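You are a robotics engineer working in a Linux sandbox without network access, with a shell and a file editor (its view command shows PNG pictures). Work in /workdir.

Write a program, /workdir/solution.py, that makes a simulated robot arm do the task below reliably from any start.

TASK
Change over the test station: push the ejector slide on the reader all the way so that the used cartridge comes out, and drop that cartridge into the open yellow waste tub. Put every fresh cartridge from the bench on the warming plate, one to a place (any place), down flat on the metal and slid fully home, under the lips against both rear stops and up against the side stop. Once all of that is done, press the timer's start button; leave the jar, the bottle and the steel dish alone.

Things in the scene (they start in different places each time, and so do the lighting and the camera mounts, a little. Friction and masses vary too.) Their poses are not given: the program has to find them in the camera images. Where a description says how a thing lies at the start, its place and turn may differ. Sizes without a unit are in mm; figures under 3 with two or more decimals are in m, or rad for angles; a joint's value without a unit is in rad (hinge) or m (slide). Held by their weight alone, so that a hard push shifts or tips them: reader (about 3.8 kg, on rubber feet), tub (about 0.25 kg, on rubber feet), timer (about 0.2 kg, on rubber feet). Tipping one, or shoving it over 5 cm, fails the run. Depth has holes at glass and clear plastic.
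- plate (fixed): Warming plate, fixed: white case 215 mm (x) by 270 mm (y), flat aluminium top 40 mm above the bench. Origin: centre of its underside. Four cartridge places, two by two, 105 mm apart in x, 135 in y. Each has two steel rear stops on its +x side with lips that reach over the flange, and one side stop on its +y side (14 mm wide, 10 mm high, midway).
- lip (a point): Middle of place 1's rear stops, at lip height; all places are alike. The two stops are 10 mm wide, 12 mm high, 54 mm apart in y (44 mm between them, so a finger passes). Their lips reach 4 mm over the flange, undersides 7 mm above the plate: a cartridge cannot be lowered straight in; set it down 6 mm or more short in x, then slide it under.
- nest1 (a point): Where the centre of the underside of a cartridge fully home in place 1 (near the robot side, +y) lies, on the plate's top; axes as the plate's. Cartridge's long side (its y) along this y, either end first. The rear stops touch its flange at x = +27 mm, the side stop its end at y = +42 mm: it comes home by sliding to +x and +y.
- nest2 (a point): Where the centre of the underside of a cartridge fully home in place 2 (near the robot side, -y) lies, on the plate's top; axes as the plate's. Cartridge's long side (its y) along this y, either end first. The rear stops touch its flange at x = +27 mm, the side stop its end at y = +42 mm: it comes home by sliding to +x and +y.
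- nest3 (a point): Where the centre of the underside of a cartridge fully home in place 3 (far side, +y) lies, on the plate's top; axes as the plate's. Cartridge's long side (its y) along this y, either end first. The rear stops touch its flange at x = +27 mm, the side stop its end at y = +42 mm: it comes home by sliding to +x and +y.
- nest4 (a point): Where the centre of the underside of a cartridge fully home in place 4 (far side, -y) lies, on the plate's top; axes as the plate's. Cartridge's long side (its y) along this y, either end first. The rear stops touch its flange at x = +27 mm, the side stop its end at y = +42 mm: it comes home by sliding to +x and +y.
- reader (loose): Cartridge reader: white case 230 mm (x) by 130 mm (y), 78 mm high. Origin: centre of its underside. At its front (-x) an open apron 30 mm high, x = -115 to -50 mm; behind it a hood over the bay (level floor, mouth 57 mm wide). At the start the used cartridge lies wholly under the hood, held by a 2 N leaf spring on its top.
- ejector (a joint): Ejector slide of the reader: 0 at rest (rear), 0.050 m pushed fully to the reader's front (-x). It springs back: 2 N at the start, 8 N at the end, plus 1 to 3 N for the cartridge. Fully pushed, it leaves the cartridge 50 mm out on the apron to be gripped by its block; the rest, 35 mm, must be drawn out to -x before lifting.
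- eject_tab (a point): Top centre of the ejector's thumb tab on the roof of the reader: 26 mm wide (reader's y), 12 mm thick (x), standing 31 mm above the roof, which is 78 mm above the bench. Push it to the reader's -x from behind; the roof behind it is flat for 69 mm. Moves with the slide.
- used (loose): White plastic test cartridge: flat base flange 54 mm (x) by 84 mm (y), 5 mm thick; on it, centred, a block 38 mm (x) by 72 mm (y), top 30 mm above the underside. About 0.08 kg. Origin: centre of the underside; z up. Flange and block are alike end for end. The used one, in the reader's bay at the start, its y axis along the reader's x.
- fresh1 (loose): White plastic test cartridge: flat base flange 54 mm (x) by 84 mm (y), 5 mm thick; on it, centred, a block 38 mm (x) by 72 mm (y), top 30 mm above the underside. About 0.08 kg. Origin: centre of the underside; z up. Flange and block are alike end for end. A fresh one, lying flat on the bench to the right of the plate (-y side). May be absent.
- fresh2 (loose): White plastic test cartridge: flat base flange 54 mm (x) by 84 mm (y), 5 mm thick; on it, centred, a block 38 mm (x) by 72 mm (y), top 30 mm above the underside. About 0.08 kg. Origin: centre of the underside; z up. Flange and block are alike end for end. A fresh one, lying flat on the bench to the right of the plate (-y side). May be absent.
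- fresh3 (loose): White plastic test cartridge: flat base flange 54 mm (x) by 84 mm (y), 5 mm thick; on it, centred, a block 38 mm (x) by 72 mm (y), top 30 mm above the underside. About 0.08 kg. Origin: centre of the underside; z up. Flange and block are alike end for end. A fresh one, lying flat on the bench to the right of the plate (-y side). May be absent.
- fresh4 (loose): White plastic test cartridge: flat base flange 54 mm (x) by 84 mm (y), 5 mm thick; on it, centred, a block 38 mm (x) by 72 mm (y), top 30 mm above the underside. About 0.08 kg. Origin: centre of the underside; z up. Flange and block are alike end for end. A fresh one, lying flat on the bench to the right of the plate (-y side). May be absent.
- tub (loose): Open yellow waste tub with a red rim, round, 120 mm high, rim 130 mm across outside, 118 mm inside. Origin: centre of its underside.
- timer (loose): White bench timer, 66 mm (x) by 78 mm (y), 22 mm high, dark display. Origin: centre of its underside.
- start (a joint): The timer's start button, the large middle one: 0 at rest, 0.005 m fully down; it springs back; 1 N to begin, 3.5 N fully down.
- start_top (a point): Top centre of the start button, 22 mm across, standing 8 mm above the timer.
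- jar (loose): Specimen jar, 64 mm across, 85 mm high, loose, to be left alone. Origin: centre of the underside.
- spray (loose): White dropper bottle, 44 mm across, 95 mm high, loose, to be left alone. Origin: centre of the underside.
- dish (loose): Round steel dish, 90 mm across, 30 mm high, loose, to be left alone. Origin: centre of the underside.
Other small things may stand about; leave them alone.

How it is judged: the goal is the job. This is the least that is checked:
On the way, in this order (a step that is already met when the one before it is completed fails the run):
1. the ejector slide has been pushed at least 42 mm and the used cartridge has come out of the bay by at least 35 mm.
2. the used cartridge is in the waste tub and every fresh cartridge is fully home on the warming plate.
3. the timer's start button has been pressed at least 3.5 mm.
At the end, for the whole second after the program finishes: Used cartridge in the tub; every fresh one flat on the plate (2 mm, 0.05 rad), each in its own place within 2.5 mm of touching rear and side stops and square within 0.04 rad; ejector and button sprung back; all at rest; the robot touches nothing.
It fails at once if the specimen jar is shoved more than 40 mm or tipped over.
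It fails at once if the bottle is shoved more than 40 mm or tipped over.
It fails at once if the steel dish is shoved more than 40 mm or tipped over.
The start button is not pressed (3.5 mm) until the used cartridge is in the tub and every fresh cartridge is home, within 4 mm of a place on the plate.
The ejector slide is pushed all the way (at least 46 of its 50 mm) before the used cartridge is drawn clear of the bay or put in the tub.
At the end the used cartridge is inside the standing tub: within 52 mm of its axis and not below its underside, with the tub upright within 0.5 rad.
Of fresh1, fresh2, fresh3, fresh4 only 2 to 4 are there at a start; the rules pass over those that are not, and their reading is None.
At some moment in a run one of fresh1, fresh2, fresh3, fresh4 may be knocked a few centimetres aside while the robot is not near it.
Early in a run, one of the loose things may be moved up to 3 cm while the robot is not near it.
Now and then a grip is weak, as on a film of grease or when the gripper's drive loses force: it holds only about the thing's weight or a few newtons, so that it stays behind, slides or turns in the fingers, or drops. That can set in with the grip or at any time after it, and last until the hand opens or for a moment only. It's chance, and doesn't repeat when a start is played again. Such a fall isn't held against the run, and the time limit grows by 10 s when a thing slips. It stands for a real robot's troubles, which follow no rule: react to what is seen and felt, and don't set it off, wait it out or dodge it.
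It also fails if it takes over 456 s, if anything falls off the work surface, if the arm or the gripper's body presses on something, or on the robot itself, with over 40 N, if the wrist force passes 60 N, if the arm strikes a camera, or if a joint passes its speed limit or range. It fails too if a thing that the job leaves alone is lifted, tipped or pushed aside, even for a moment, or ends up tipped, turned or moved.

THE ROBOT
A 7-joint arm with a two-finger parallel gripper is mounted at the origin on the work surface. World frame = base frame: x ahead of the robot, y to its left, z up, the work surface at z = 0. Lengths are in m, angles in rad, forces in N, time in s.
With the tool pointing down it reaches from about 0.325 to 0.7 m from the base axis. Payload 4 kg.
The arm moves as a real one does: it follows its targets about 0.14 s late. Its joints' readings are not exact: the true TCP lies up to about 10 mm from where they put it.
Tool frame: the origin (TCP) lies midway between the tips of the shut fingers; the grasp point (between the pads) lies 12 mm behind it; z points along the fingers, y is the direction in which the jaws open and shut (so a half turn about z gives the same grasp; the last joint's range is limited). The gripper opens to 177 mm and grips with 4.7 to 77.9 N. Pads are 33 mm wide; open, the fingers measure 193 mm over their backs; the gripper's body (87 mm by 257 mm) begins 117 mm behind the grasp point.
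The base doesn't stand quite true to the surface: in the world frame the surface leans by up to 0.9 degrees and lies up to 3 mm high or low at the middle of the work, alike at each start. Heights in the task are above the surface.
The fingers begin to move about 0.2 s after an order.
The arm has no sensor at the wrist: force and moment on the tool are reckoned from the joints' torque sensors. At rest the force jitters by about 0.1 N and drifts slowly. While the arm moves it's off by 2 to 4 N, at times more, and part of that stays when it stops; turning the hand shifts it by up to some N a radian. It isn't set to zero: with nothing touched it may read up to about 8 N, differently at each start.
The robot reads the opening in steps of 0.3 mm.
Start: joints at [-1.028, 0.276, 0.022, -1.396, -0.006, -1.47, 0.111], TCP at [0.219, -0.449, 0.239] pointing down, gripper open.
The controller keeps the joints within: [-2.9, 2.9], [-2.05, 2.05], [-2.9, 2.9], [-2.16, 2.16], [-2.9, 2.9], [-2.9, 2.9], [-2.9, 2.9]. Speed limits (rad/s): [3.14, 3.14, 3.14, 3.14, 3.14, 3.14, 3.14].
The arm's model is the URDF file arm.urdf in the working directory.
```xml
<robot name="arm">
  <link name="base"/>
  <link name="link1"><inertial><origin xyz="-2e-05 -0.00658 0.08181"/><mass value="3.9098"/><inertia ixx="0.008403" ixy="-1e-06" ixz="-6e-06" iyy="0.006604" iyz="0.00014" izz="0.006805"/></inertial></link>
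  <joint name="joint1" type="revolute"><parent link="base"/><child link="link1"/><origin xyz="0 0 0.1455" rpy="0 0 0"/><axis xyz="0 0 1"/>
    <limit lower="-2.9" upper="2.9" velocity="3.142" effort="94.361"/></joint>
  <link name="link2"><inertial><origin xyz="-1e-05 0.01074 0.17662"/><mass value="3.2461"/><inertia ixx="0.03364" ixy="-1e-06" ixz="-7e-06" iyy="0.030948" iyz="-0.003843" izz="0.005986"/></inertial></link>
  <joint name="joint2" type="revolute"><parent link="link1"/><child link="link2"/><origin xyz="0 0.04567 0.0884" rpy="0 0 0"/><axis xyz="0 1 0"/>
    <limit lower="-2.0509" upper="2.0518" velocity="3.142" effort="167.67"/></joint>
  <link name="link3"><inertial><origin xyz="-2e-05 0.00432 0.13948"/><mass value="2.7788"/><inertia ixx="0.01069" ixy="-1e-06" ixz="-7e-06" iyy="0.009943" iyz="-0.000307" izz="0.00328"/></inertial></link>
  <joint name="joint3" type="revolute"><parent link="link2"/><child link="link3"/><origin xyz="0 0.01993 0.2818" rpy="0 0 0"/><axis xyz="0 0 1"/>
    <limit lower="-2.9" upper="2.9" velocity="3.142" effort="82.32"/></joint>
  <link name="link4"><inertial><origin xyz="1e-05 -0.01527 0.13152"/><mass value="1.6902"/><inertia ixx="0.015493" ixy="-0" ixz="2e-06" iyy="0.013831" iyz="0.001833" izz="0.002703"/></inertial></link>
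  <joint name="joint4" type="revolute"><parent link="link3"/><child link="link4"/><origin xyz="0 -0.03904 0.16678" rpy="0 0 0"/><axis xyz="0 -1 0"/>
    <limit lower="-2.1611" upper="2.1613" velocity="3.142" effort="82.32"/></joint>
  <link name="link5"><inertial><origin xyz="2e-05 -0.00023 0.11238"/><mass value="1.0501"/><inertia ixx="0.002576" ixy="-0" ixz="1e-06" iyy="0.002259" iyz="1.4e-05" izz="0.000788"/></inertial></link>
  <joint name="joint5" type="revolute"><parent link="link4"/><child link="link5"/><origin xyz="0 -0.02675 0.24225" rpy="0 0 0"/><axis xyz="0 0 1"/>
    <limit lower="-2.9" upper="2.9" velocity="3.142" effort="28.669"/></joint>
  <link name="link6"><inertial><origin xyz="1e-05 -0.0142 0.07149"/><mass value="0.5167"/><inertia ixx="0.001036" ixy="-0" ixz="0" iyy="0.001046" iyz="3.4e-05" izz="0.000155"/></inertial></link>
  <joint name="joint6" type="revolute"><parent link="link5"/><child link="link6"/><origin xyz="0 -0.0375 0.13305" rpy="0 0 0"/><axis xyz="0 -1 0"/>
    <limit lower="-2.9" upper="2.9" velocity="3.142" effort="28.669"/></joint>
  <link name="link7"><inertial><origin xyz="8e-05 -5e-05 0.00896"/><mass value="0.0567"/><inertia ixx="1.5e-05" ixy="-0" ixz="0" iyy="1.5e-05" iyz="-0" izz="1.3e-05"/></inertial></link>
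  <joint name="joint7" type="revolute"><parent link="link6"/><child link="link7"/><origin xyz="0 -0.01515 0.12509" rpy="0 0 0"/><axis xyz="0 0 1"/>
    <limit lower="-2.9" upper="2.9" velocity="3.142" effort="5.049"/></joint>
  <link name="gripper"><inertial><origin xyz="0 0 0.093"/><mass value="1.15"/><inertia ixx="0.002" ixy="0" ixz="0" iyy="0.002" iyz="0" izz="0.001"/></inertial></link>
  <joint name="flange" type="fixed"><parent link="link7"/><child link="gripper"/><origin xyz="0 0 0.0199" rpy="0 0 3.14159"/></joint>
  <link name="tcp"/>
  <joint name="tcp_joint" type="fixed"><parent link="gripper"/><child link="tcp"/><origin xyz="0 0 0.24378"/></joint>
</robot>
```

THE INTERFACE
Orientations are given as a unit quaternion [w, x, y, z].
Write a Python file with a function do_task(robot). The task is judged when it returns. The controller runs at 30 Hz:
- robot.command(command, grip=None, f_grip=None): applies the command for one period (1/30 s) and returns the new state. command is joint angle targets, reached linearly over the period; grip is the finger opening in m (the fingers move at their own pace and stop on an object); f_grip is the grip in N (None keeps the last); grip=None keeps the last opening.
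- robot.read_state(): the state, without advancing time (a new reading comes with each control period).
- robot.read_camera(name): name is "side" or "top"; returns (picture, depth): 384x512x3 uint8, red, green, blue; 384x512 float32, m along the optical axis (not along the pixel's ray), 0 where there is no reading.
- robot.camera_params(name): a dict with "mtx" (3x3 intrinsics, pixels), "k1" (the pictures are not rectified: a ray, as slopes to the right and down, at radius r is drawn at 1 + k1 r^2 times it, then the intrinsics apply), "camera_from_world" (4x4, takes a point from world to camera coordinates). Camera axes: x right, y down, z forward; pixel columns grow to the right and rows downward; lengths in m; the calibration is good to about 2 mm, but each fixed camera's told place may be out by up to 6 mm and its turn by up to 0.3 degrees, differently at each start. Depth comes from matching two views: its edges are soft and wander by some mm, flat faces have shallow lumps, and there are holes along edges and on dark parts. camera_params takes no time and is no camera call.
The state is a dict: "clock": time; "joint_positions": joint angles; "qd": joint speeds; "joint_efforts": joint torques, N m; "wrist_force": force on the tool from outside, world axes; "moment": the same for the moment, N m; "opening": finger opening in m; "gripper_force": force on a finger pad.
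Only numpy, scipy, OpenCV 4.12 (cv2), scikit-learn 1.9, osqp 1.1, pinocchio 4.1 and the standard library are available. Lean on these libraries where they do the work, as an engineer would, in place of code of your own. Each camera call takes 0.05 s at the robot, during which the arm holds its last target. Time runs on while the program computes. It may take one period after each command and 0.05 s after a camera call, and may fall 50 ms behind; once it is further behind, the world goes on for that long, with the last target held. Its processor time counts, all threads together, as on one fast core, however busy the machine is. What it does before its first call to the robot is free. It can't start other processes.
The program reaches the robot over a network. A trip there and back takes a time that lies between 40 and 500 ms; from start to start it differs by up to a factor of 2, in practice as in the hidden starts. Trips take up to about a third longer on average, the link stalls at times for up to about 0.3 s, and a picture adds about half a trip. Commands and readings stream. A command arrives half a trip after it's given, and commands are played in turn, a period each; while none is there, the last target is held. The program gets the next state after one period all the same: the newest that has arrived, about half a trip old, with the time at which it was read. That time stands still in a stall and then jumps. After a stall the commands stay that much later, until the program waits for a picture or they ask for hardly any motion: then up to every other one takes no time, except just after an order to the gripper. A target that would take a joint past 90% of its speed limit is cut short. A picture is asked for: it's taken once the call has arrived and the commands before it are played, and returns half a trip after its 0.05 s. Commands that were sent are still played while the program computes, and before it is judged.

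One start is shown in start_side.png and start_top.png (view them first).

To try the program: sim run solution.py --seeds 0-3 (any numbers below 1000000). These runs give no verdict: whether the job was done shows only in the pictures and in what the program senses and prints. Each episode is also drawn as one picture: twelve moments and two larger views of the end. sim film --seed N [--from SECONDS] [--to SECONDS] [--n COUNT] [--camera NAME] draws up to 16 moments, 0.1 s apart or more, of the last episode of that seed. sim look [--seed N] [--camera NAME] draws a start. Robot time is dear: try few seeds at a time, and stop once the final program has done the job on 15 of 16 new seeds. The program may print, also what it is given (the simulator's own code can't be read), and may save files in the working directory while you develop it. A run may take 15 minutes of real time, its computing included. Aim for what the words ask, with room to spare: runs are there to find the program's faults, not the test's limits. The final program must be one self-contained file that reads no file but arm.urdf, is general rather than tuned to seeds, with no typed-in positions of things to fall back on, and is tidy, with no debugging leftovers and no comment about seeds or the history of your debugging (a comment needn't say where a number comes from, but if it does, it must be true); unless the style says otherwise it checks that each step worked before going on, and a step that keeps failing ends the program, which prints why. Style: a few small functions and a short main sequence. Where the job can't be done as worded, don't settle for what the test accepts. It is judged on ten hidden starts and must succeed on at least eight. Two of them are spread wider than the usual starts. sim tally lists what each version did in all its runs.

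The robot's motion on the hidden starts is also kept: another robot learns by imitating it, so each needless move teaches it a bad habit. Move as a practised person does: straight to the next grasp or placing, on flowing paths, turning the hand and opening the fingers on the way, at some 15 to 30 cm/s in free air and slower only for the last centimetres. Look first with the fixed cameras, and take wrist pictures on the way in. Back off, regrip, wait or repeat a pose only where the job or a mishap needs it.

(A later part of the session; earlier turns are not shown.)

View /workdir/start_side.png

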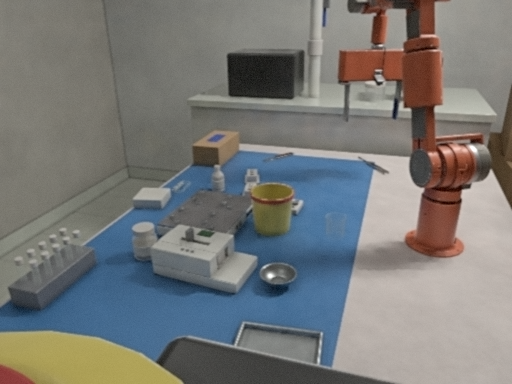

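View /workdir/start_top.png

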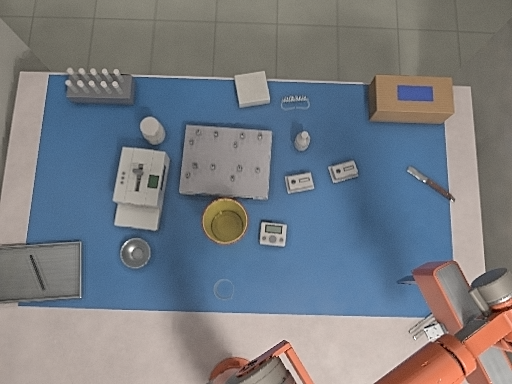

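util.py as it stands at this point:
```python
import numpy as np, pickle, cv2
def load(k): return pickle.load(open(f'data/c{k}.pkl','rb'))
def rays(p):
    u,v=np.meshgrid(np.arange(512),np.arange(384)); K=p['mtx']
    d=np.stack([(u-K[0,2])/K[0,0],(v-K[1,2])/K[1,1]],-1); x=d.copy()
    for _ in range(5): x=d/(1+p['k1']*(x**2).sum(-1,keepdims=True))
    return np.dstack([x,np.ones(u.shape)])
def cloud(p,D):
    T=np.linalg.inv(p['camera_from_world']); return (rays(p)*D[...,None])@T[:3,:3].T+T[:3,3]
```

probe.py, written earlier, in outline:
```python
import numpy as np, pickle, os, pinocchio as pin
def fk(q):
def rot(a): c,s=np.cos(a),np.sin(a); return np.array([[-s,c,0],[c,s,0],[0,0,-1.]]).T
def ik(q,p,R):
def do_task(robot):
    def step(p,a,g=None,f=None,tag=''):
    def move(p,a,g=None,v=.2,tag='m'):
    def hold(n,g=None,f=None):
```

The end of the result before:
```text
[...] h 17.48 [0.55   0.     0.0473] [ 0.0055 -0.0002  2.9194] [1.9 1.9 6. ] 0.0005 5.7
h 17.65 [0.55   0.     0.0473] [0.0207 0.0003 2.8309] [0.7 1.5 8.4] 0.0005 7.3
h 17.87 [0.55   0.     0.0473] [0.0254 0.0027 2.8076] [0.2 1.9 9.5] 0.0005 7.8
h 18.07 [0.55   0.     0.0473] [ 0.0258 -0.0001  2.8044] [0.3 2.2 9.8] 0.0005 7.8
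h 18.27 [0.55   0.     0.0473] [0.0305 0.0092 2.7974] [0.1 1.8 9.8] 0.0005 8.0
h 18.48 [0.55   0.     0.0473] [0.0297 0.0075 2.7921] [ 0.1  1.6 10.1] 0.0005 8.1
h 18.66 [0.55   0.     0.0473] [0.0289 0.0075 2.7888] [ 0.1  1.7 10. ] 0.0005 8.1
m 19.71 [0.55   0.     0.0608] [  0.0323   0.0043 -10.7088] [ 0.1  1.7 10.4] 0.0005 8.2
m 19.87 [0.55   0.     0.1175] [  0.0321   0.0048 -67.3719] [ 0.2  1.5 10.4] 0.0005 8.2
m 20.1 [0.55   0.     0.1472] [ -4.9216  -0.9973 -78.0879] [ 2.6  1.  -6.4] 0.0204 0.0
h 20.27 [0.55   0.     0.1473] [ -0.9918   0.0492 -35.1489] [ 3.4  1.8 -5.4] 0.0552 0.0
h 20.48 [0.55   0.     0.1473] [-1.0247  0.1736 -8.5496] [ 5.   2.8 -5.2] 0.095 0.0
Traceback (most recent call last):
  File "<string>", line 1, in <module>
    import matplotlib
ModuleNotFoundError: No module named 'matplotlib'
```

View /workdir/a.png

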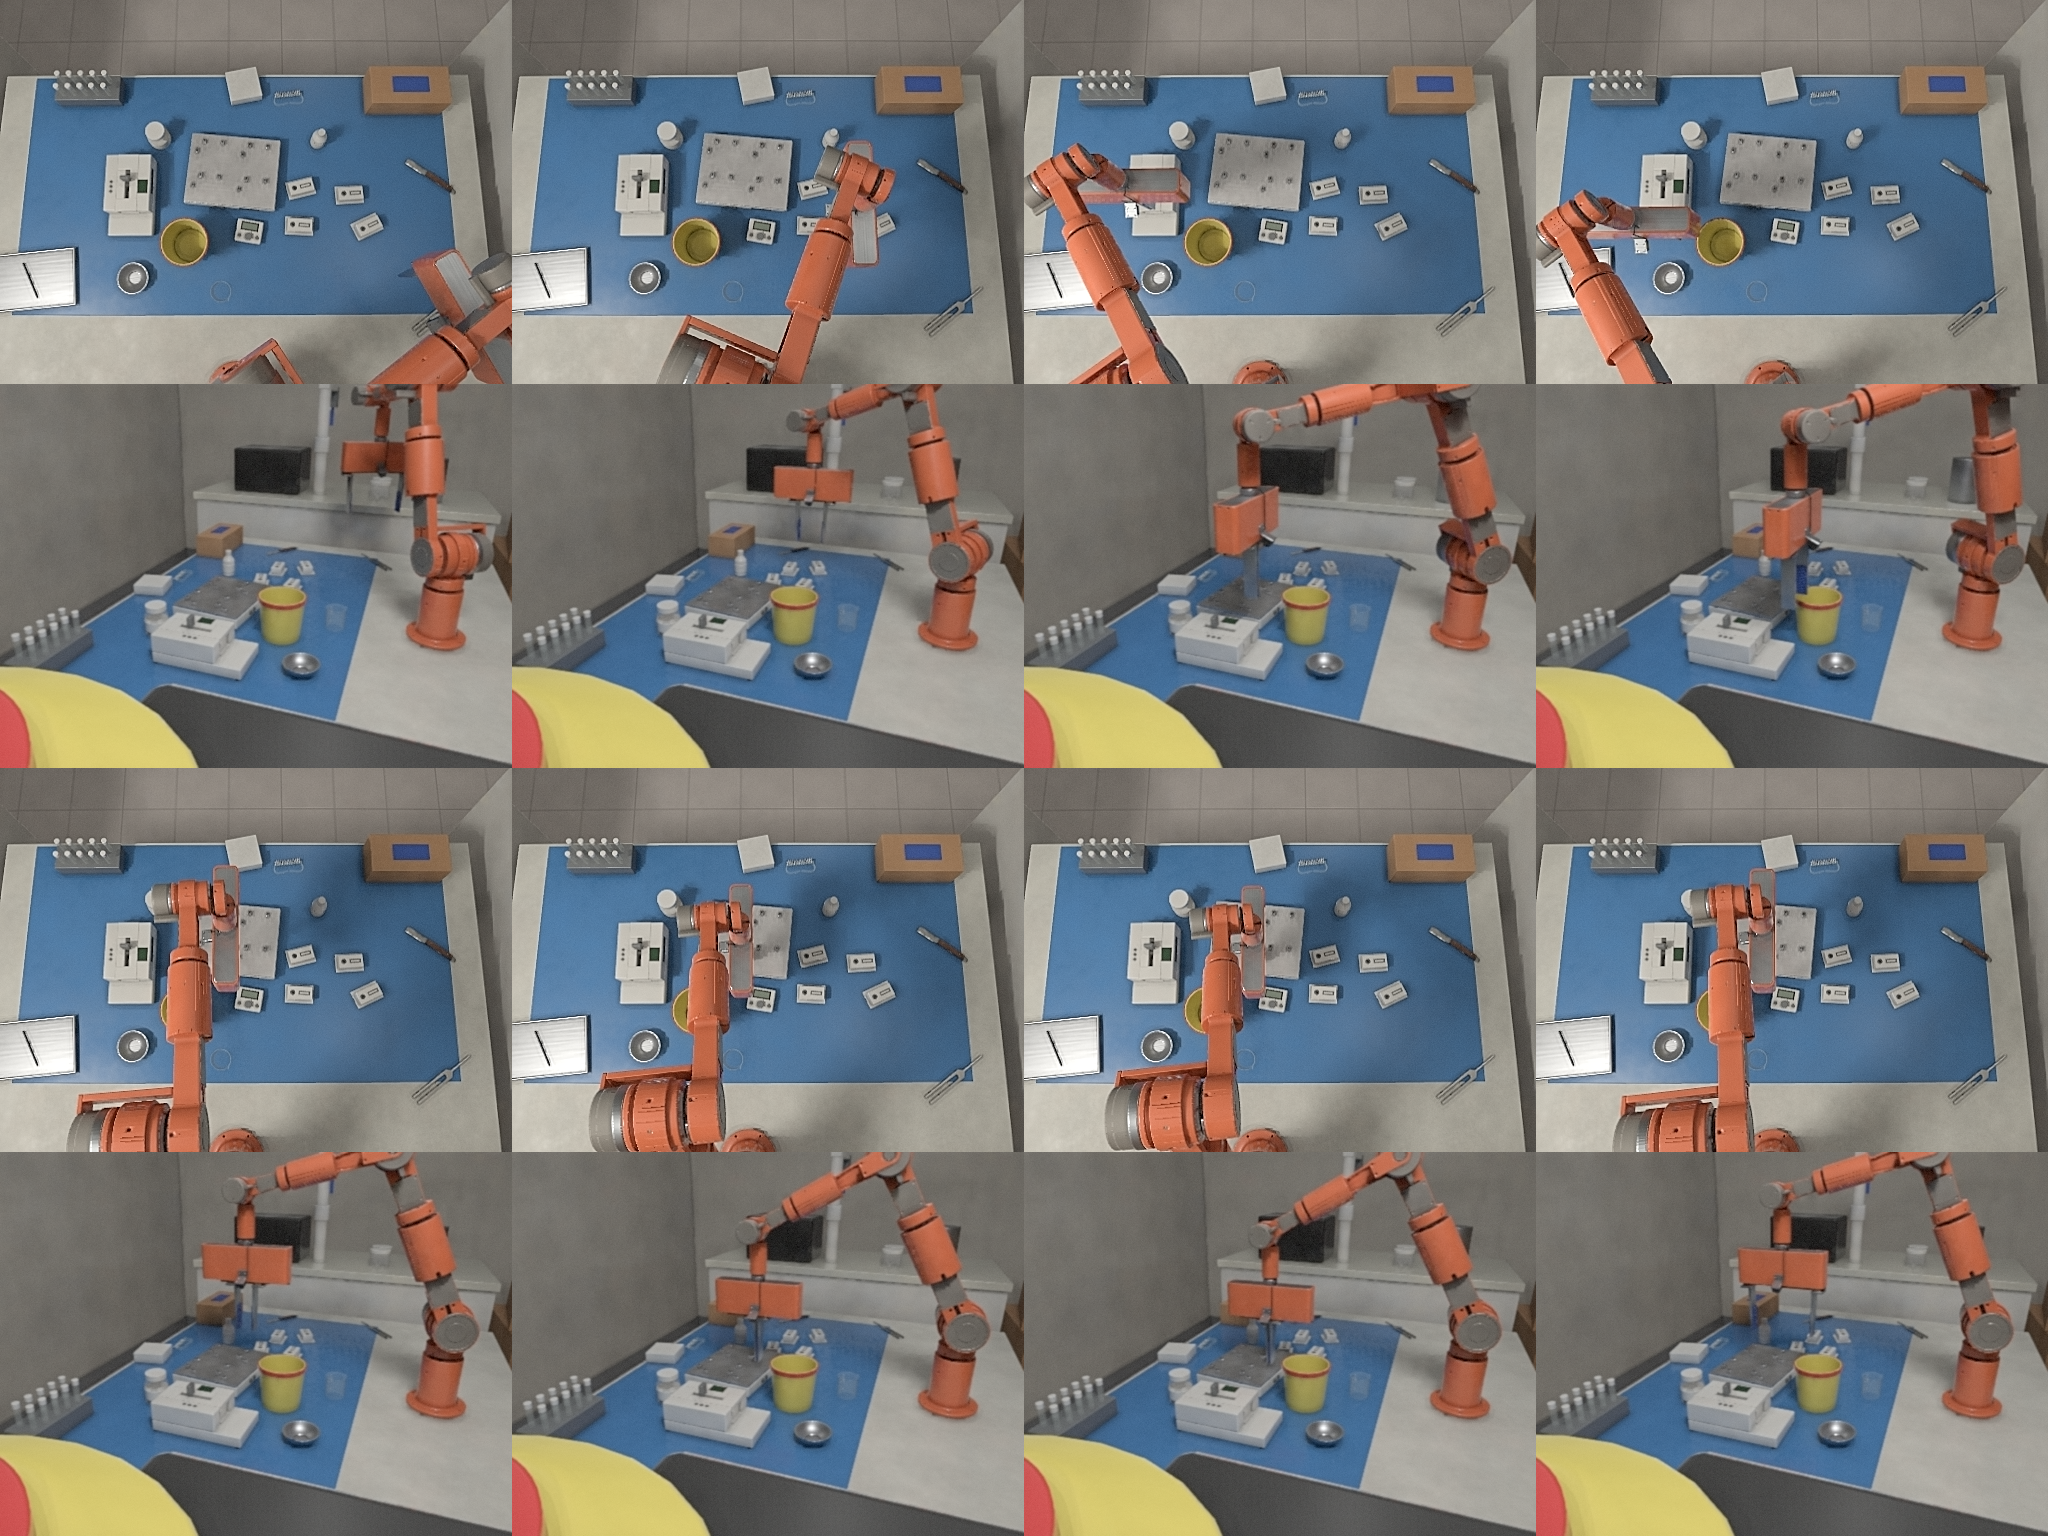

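```bash
cd /workdir; cat > gv.py <<'E'
from util import *
from probe import fk
d=pickle.load(open('data/probe0.pkl','rb'))
rows=[]
for i,s in enumerate(d['shots']):
    p,R=fk(s['s']['joint_positions']); row=[]
    for c in ('top','side'):
        im,D=s[c]; P=(cloud(d[c+'_p'],D)-p)@R
        m=(D>0)&(abs(P[...,0])<.08)&(abs(P[...,1])<.15)&(P[...,2]<.005)&(P[...,2]>-.26)
        Q=P[m]; C=im[m][:,::-1]
        A=np.full((240,450,3),255,np.uint8);B=np.full((400,450,3),255,np.uint8);E=np.full((400,240,3),255,np.uint8)
        for q,cc in zip(Q,C):
            cc=tuple(int(x) for x in cc)
            if q[2]<-.1: cv2.circle(A,(int(225+q[1]*1500),int(120+q[0]*1500)),1,cc,-1)
            cv2.circle(B,(int(225+q[1]*1500),int(390+q[2]*1500)),1,cc,-1)
            cv2.circle(E,(int(120+q[0]*1500),int(390+q[2]*1500)),1,cc,-1)
        cv2.line(A,(225,0),(225,240),0);cv2.line(A,(0,120),(450,120),0);cv2.line(E,(120,0),(120,400),0);cv2.line(B,(225,0),(225,400),0)
        row+=[np.vstack([A,np.full((160,450,3),255,np.uint8)]),B,E] if c=='top' else [B,E]
    if i in(0,1,2,5,7): rows.append(np.hstack(row))
cv2.imwrite('a.png',np.vstack(rows))
S=d['shots']
z=lambda i,c,x,y:cv2.resize(S[i][c][0][y:y+150,x:x+150,::-1],None,fx=4,fy=4,interpolation=cv2.INTER_CUBIC)
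cv2.imwrite('b.png',np.vstack([np.hstack([z(1,'top',280,125),z(2,'top',30,110),z(5,'top',150,95)]),np.hstack([z(2,'side',160,85),z(3,'side',190,100),z(7,'side',170,80)])]))
E
python gv.py
```

View /workdir/a.png

View /workdir/b.png

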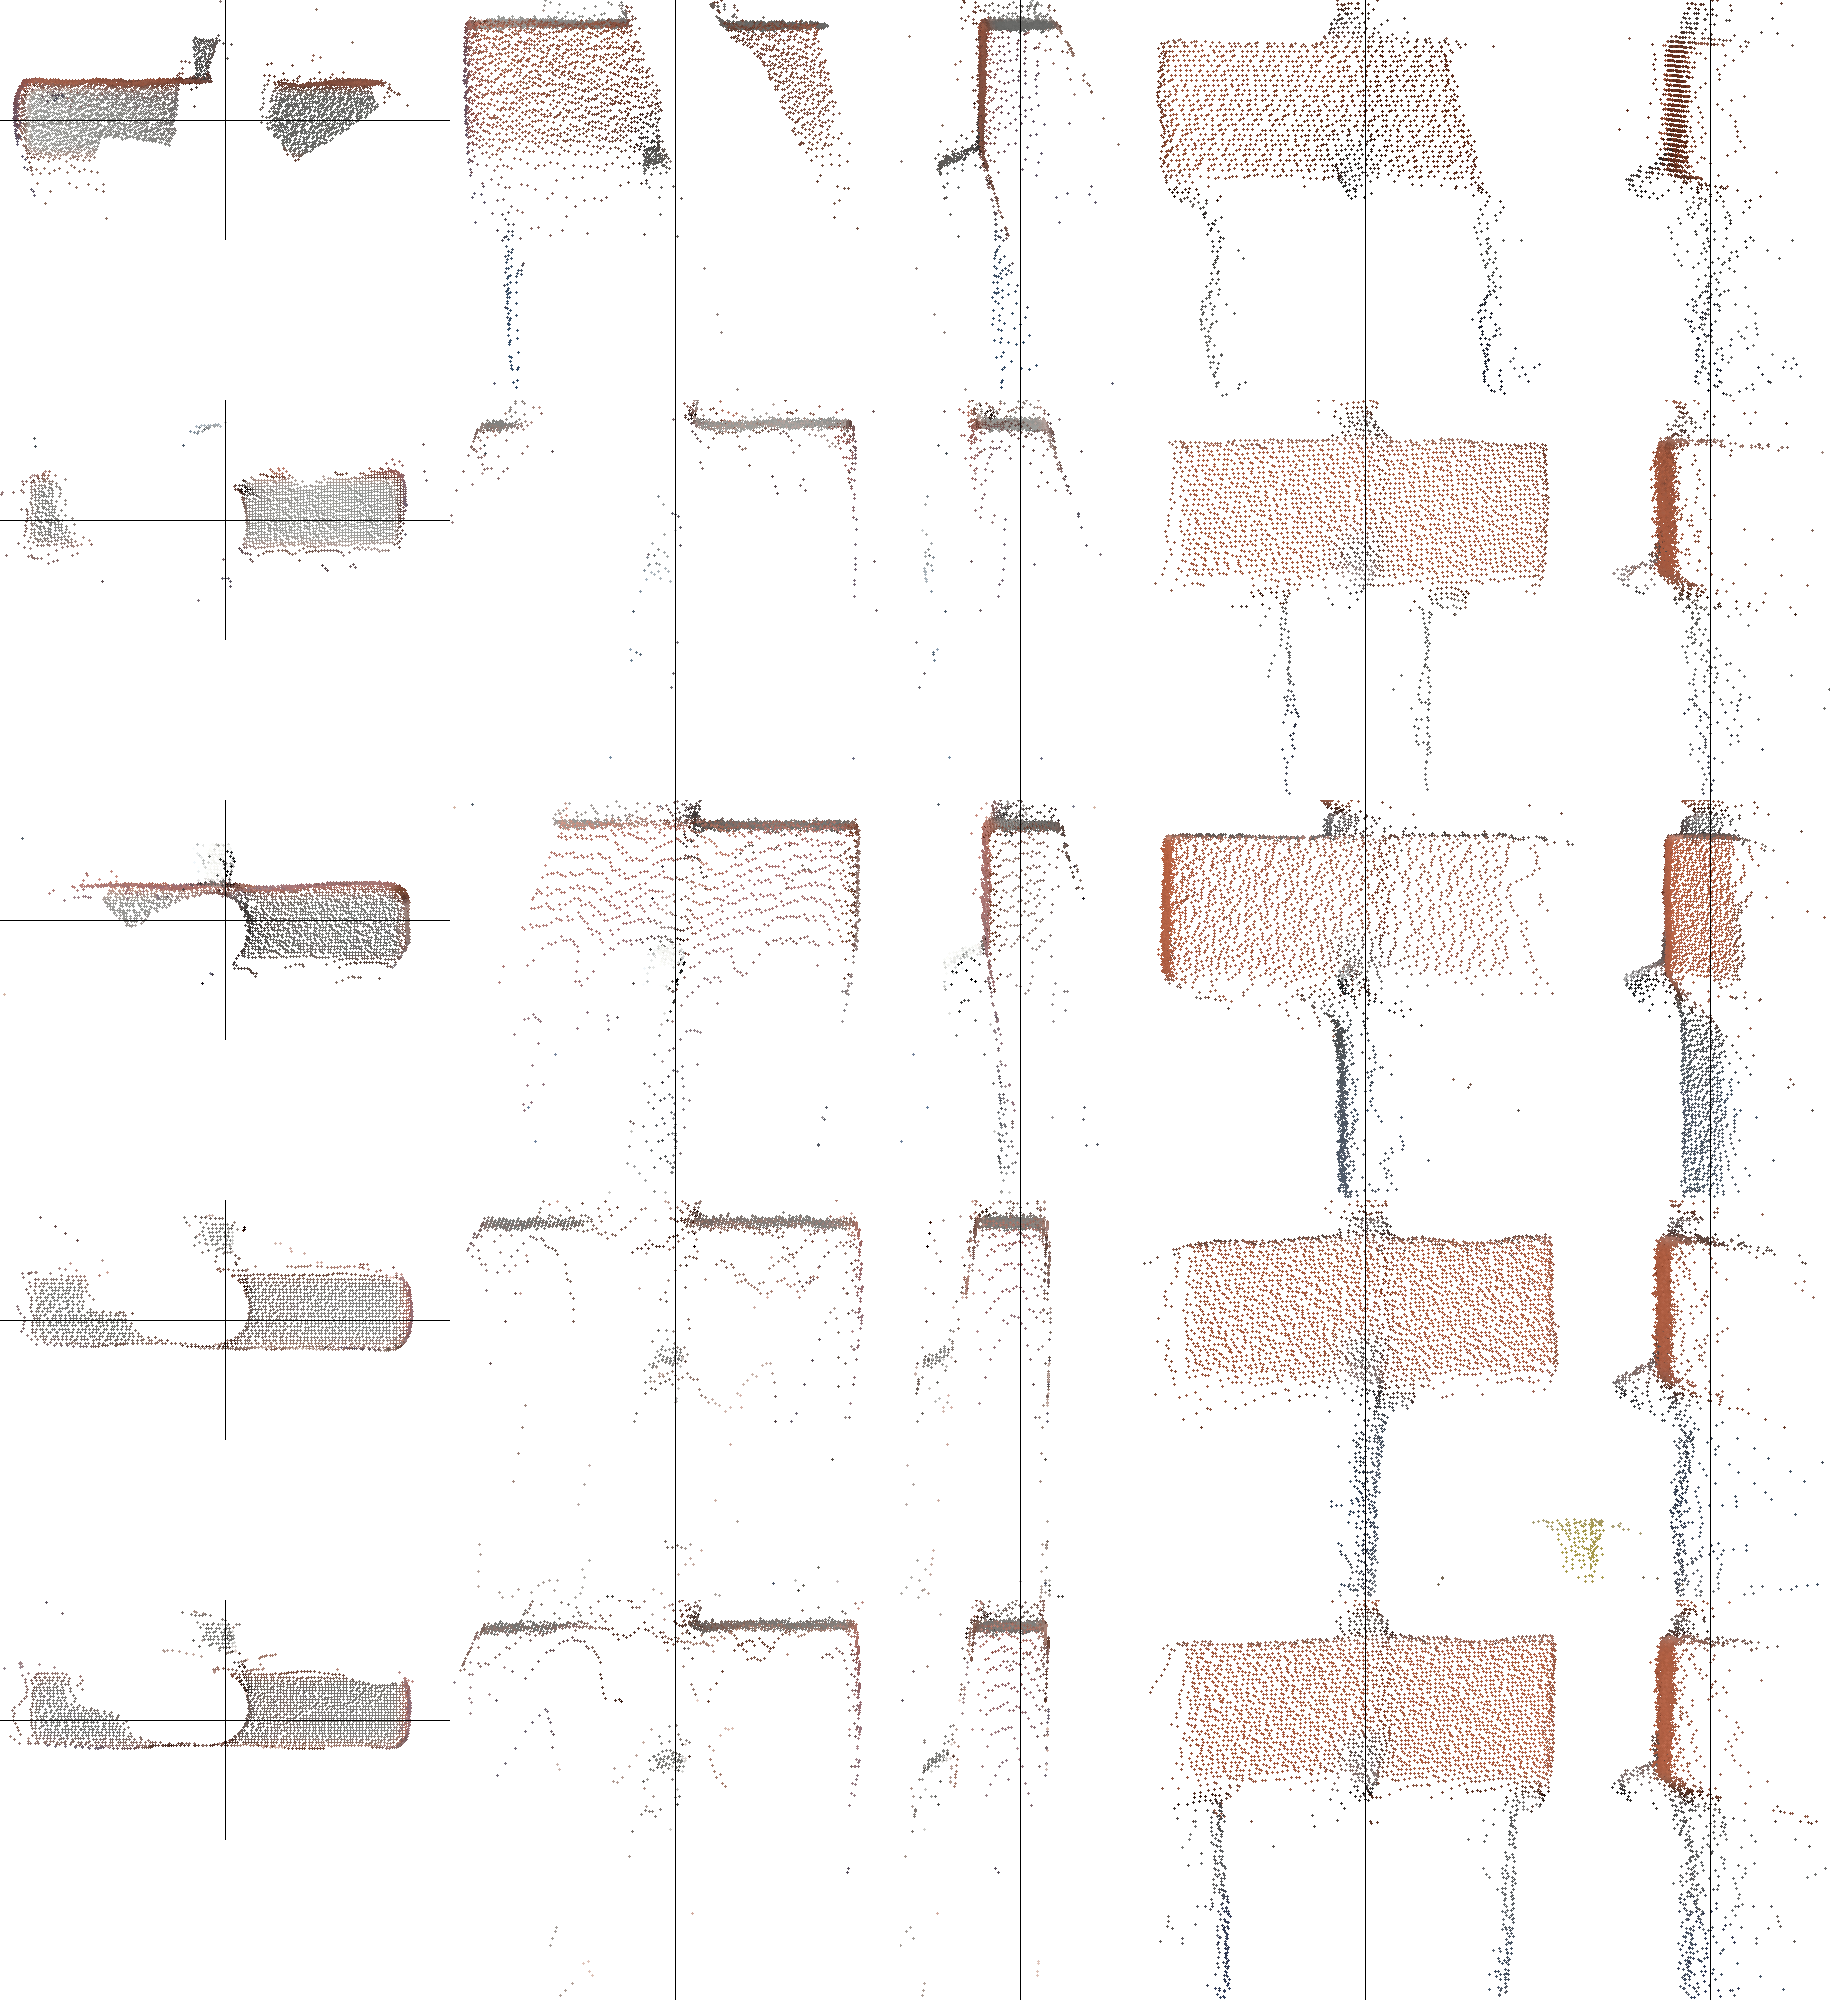

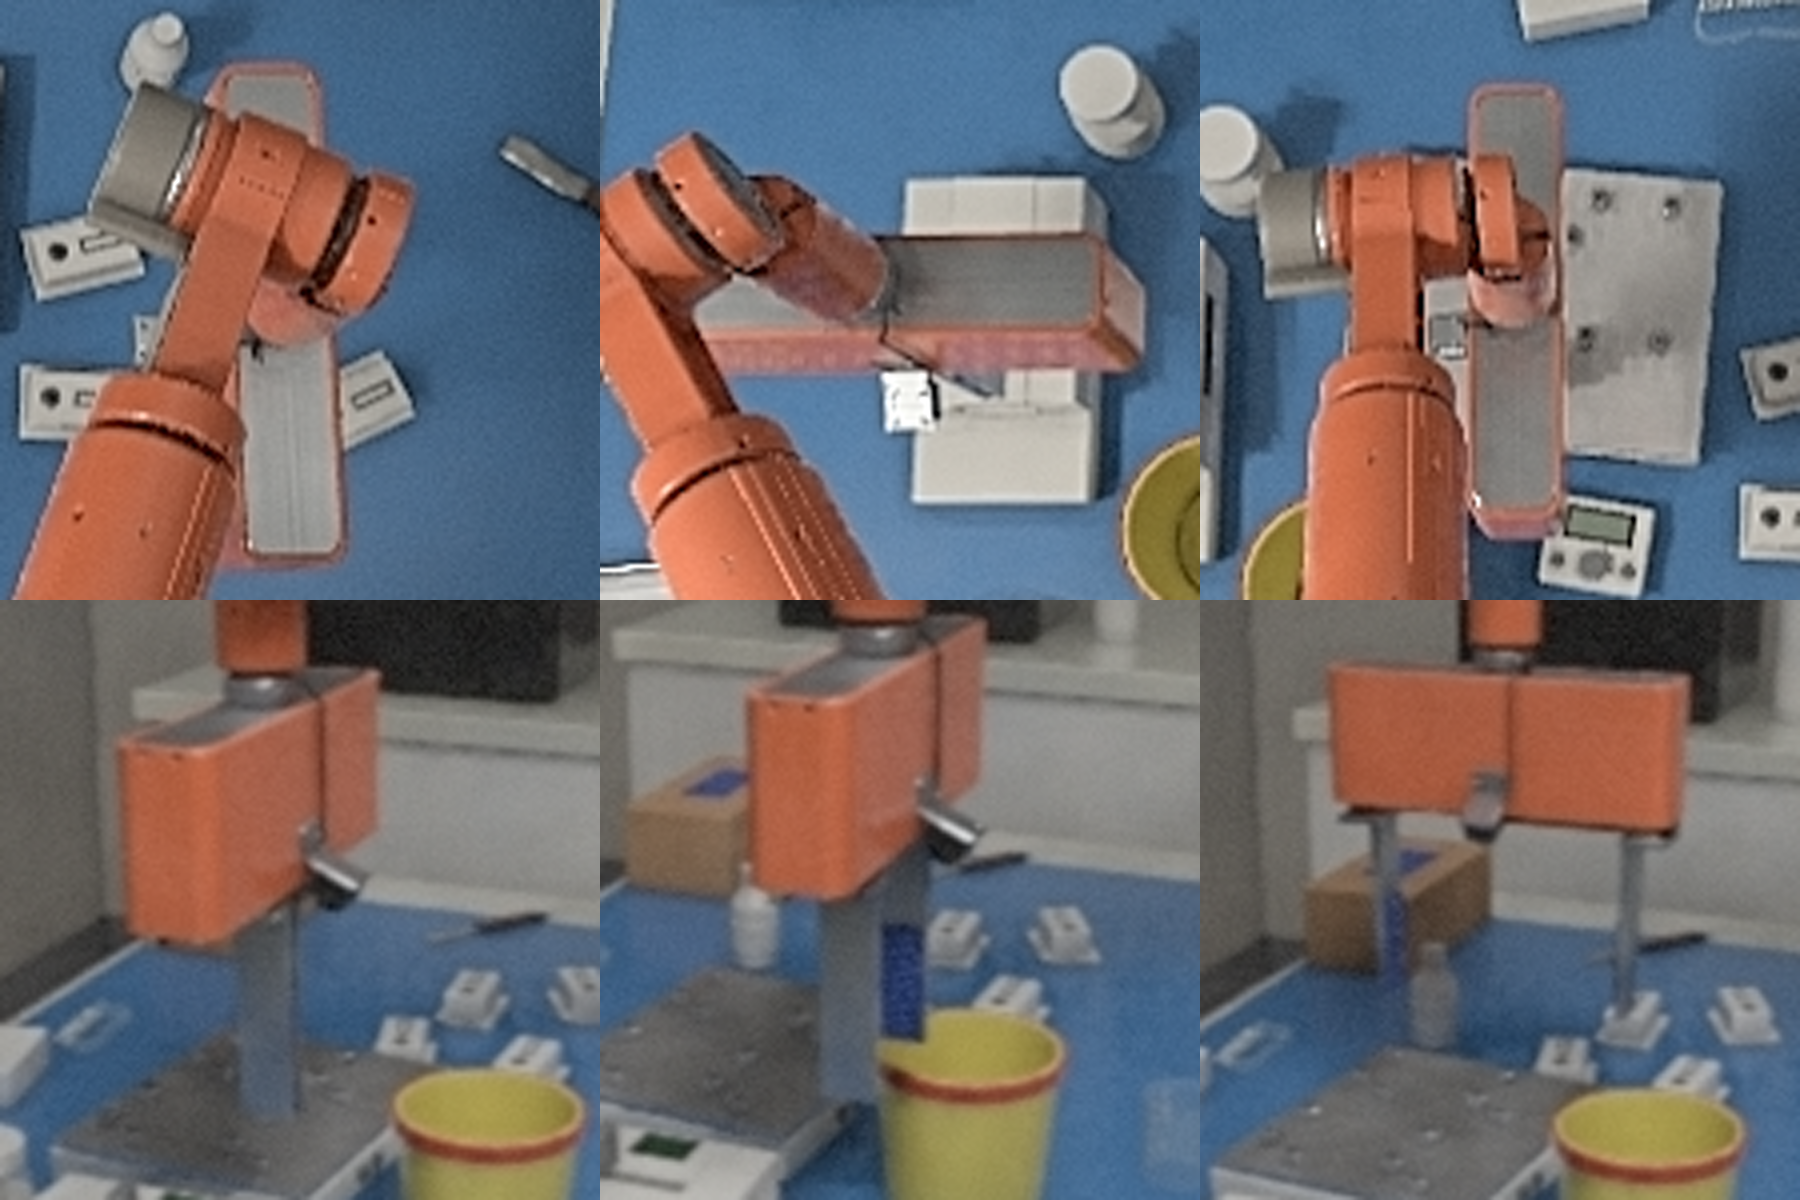

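```bash
cd /workdir; cat > per.py <<'E'
from util import *
import time
from scipy.spatial.transform import Rotation
def rot2(a): return np.array([[np.cos(a),-np.sin(a)],[np.sin(a),np.cos(a)]])
class View:
    def __init__(s,p,im,D,B=None):
        s.p=p; s.im=im
        P=cloud(p,D)
        if B is None:
            Q=P[::3,::3][(D[::3,::3]>0)]; Q=Q[(abs(Q[:,0]-.5)<.25)&(abs(Q[:,1])<.45)&(abs(Q[:,2])<.03)]
            A=np.c_[Q[:,:2],np.ones(len(Q))]; c=np.array([0,0,np.median(Q[:,2])])
            for t in (.012,.006,.004,.004):
                m=abs(A@c-Q[:,2])<t; c=np.linalg.lstsq(A[m],Q[m,2],rcond=None)[0]
            s.c=c
            B=np.eye(4); B[:3,:3]=Rotation.from_rotvec([c[1],-c[0],0]).as_matrix(); B[2,3]=c[2]
        s.B=B; s.P=(P-B[:3,3])@B[:3,:3]; s.H=np.where(D>0,s.P[...,2],np.nan).astype(np.float32); s.T=p['camera_from_world']@B
    def proj(s,X):
        c=X@s.T[:3,:3].T+s.T[:3,3]; r=c[...,:2]/c[...,2:]; r=r*(1+s.p['k1']*(r**2).sum(-1,keepdims=True)); K=s.p['mtx']
        return (r*K[0,0]+K[:2,2]).astype(np.float32)
    def rect(s,img,pose,z,half,res,interp=cv2.INTER_LINEAR):
        n=np.round(np.array(half)/res).astype(int)
        g=np.stack(np.meshgrid(np.arange(-n[0],n[0]+1),np.arange(-n[1],n[1]+1),indexing='ij'),-1)*res
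        xy=g@rot2(pose[2]).T+pose[:2]
        return cv2.remap(img,s.proj(np.dstack([xy,np.full(xy.shape[:2],z)])),None,interp)
    def find(s,z,size,pose,reach,yaws,res,drop):
        E=np.clip((s.H-(z-drop))/(drop*.6),-1,1); E[~(s.H<z+.008)]=0
        best=(-9,)
        for a in yaws:
            p=np.array([pose[0],pose[1],pose[2]+a])
            e=s.rect(E,p,z,np.array(size)/2+reach,res)
            n=np.round(np.array(size)/res/2).astype(int)*2+1
            sc=cv2.blur(e,tuple(n[::-1]),borderType=cv2.BORDER_CONSTANT)
            i=np.unravel_index(sc.argmax(),sc.shape)
            if sc[i]>best[0]: best=(sc[i],np.r_[p[:2]+rot2(p[2])@((np.array(i)-np.array(sc.shape)//2)*res),p[2]])
        return best
def fit(v,z,size,c,reach,drop,yr=.5):
    b=v.find(z,size,np.r_[c,0],reach,np.arange(-yr,yr+.01,.05),.003,drop)
    return v.find(z,size,b[1],.008,np.arange(-.06,.061,.005),.0005,drop)
if __name__=='__main__':
    np.set_printoptions(precision=4,suppress=True)
    R={k:[] for k in 'prtc'}
    for k in range(8):
        d=load(k)
        for j in range(3):
            v=View(d['top_p'],*d['top'][j])
            p=fit(v,.04,(.215,.27),(.6,0),.1,.02); r=fit(v,.078,(.165,.13),(.57,.3),.1,.02); t=fit(v,.022,(.066,.078),(.4,.07),.14,.011)
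            c=fit(v,.03,(.038,.072),(.47,-.3),.1,.012)
            print(k,v.c,*[f'{x[0]:.2f} {x[1]}' for x in (p,r,t,c)])
            f=lambda pose,z,h,res:v.rect(v.im,pose[1],z,h,res,cv2.INTER_CUBIC)[::-1,::-1,::-1]
            R['p'].append(f(p,.046,(.125,.15),.0004));R['r'].append(np.hstack([f(r,z,(.17,.085),.0004) for z in (.078,.109)]));R['t'].append(f(t,.03,(.05,.05),.0002));R['c'].append(f(c,.03,(.05,.05),.0002))
    for k in R: cv2.imwrite(f'm_{k}.png',np.mean(R[k],0))
    cv2.imwrite('a.png',np.vstack([np.hstack([x[::2,::2] for x in R[k][::3]]) for k in 'tc']))
    o=np.zeros((1360,1620,3),np.uint8)
    for k,(y,x) in zip('prtc',[(0,0),(0,760),(860//1-1,0),(859,510)]):
        m=cv2.imread(f'm_{k}.png'); o[y:y+m.shape[0],x:x+m.shape[1]]=m
    cv2.imwrite('b.png',o)
E
python per.py
```

View /workdir/a.png

View /workdir/b.png

```text
0 [ 0.0079  0.0034 -0.0036] 0.91 [ 0.6209  0.0125 -0.095 ] 0.87 [ 0.5785  0.307  -0.005 ] 0.80 [ 0.4458 -0.035  -0.15  ] 0.82 [ 0.4575 -0.3833  0.42  ]
0 [ 0.007   0.003  -0.0032] 0.91 [ 0.6213  0.0124 -0.1   ] 0.88 [ 0.5795  0.3075 -0.005 ] 0.80 [ 0.4455 -0.0351 -0.185 ] 0.79 [ 0.457  -0.3847  0.455 ]
0 [ 0.008   0.0031 -0.0035] 0.91 [ 0.6213  0.0124 -0.1   ] 0.86 [ 0.5785  0.3075 -0.005 ] 0.81 [ 0.4455 -0.0356 -0.175 ] 0.78 [ 0.4563 -0.3832  0.445 ]
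1 [ 0.0062  0.0066 -0.006 ] 0.93 [ 0.6483 -0.0002  0.085 ] 0.89 [ 0.5384  0.271  -0.1   ] 0.86 [ 0.4552  0.0859 -0.295 ] 0.92 [ 0.4737 -0.2035  0.415 ]
1 [ 0.0058  0.0065 -0.0059] 0.91 [ 0.6478 -0.0002  0.09  ] 0.89 [ 0.538   0.2715 -0.095 ] 0.89 [ 0.4552  0.0859 -0.275 ] 0.92 [ 0.4746 -0.2031  0.42  ]
1 [ 0.0048  0.007  -0.0055] 0.92 [ 0.6478 -0.0007  0.085 ] 0.89 [ 0.5389  0.271  -0.095 ] 0.83 [ 0.454   0.0857 -0.275 ] 0.90 [ 0.4738 -0.2032  0.43  ]
2 [ 0.0104  0.0018 -0.0032] 0.92 [ 0.6494  0.0166 -0.085 ] 0.86 [ 0.5449  0.2904 -0.225 ] 0.85 [0.4135 0.1703 0.035 ] 0.86 [ 0.463  -0.3375 -0.01  ]
2 [ 0.0112  0.0018 -0.0033] 0.91 [ 0.6494  0.0166 -0.08  ] 0.88 [ 0.5452  0.2907 -0.225 ] 0.83 [0.414  0.1703 0.015 ] 0.85 [ 0.4622 -0.3372 -0.015 ]
2 [ 0.0101  0.0015 -0.0029] 0.92 [ 0.6494  0.0166 -0.075 ] 0.87 [ 0.5441  0.2904 -0.23  ] 0.84 [0.4135 0.1703 0.025 ] 0.88 [ 0.463 -0.338  0.005]
3 [ 0.0077 -0.0011 -0.0057] 0.93 [0.6515 0.01   0.02  ] 0.86 [ 0.5726  0.3632 -0.205 ] 0.80 [ 0.448  -0.0204  0.13  ] 0.90 [ 0.4645 -0.2525  0.02  ]
3 [ 0.0078 -0.0012 -0.0056] 0.93 [0.652 0.01  0.02 ] 0.87 [ 0.5717  0.3639 -0.195 ] 0.77 [ 0.4474 -0.0194  0.115 ] 0.89 [ 0.465 -0.253 -0.02 ]
3 [ 0.0075 -0.0012 -0.0054] 0.92 [0.6515 0.0105 0.02  ] 0.87 [ 0.5717  0.3639 -0.195 ] 0.82 [ 0.4482 -0.0196  0.105 ] 0.91 [ 0.4655 -0.253  -0.015 ]
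4 [ 0.006   0.0013 -0.0106] 0.92 [ 0.646  0.023 -0.09 ] 0.86 [ 0.5678  0.3142 -0.18  ] 0.89 [ 0.4367 -0.0769 -0.31  ] 0.87 [ 0.4124 -0.2606 -0.05  ]
4 [ 0.0065  0.0016 -0.0108] 0.91 [ 0.646   0.0225 -0.09  ] 0.87 [ 0.5678  0.3142 -0.195 ] 0.87 [ 0.4366 -0.0775 -0.325 ] 0.86 [ 0.4114 -0.26   -0.025 ]
4 [ 0.0057  0.0016 -0.0104] 0.92 [ 0.646  0.023 -0.09 ] 0.85 [ 0.5681  0.3145 -0.18  ] 0.87 [ 0.4378 -0.0767 -0.325 ] 0.86 [ 0.5566 -0.3564 -0.53  ]
5 [ 0.0079  0.0029 -0.0035] 0.90 [ 0.6355  0.0197 -0.045 ] 0.85 [ 0.5826  0.3071 -0.235 ] 0.82 [0.4576 0.1858 0.235 ] 0.90 [ 0.4318 -0.3201 -0.325 ]
5 [ 0.0073  0.0024 -0.0034] 0.90 [ 0.6361  0.0202 -0.045 ] 0.87 [ 0.5828  0.3076 -0.24  ] 0.81 [0.4575 0.1863 0.235 ] 0.92 [ 0.432  -0.3196 -0.32  ]
5 [ 0.0076  0.0025 -0.0033] 0.91 [ 0.6361  0.0202 -0.045 ] 0.86 [ 0.5831  0.307  -0.235 ] 0.83 [0.4569 0.1867 0.24  ] 0.91 [ 0.4313 -0.3199 -0.335 ]
6 [ 0.0072 -0.0024 -0.0032] 0.91 [ 0.6295  0.021  -0.015 ] 0.86 [ 0.5909  0.3683 -0.12  ] 0.87 [0.4326 0.1644 0.355 ] 0.90 [ 0.4664 -0.3715 -0.16  ]
6 [ 0.0086 -0.0024 -0.004 ] 0.92 [ 0.629   0.0205 -0.02  ] 0.86 [ 0.5909  0.3683 -0.125 ] 0.90 [0.434  0.1648 0.34  ] 0.86 [ 0.4663 -0.372  -0.145 ]
6 [ 0.0082 -0.0029 -0.0037] 0.92 [ 0.629   0.0205 -0.02  ] 0.86 [ 0.5914  0.368  -0.13  ] 0.90 [0.4331 0.1646 0.35  ] 0.89 [ 0.4664 -0.3715 -0.145 ]
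7 [ 0.011   0.0008 -0.0095] 0.93 [ 0.6263  0.0047 -0.055 ] 0.89 [0.5821 0.3477 0.04  ] 0.82 [ 0.447  0.064 -0.03 ] 0.81 [ 0.4515 -0.334  -0.255 ]
7 [ 0.0116  0.0003 -0.0097] 0.93 [ 0.6263  0.0047 -0.05  ] 0.89 [0.5821 0.3477 0.04  ] 0.83 [ 0.4465  0.0645 -0.01  ] 0.83 [ 0.4523 -0.3353 -0.285 ]
7 [ 0.0124  0.0005 -0.0102] 0.93 [ 0.6263  0.0047 -0.055 ] 0.89 [0.5822 0.3472 0.035 ] 0.82 [ 0.446  0.064 -0.02 ] 0.83 [ 0.4518 -0.3338 -0.305 ]
[ WARN:0@38.222] global loadsave.cpp:1063 imwrite_ Unsupported depth image for selected encoder is fallbacked to CV_8U.
```

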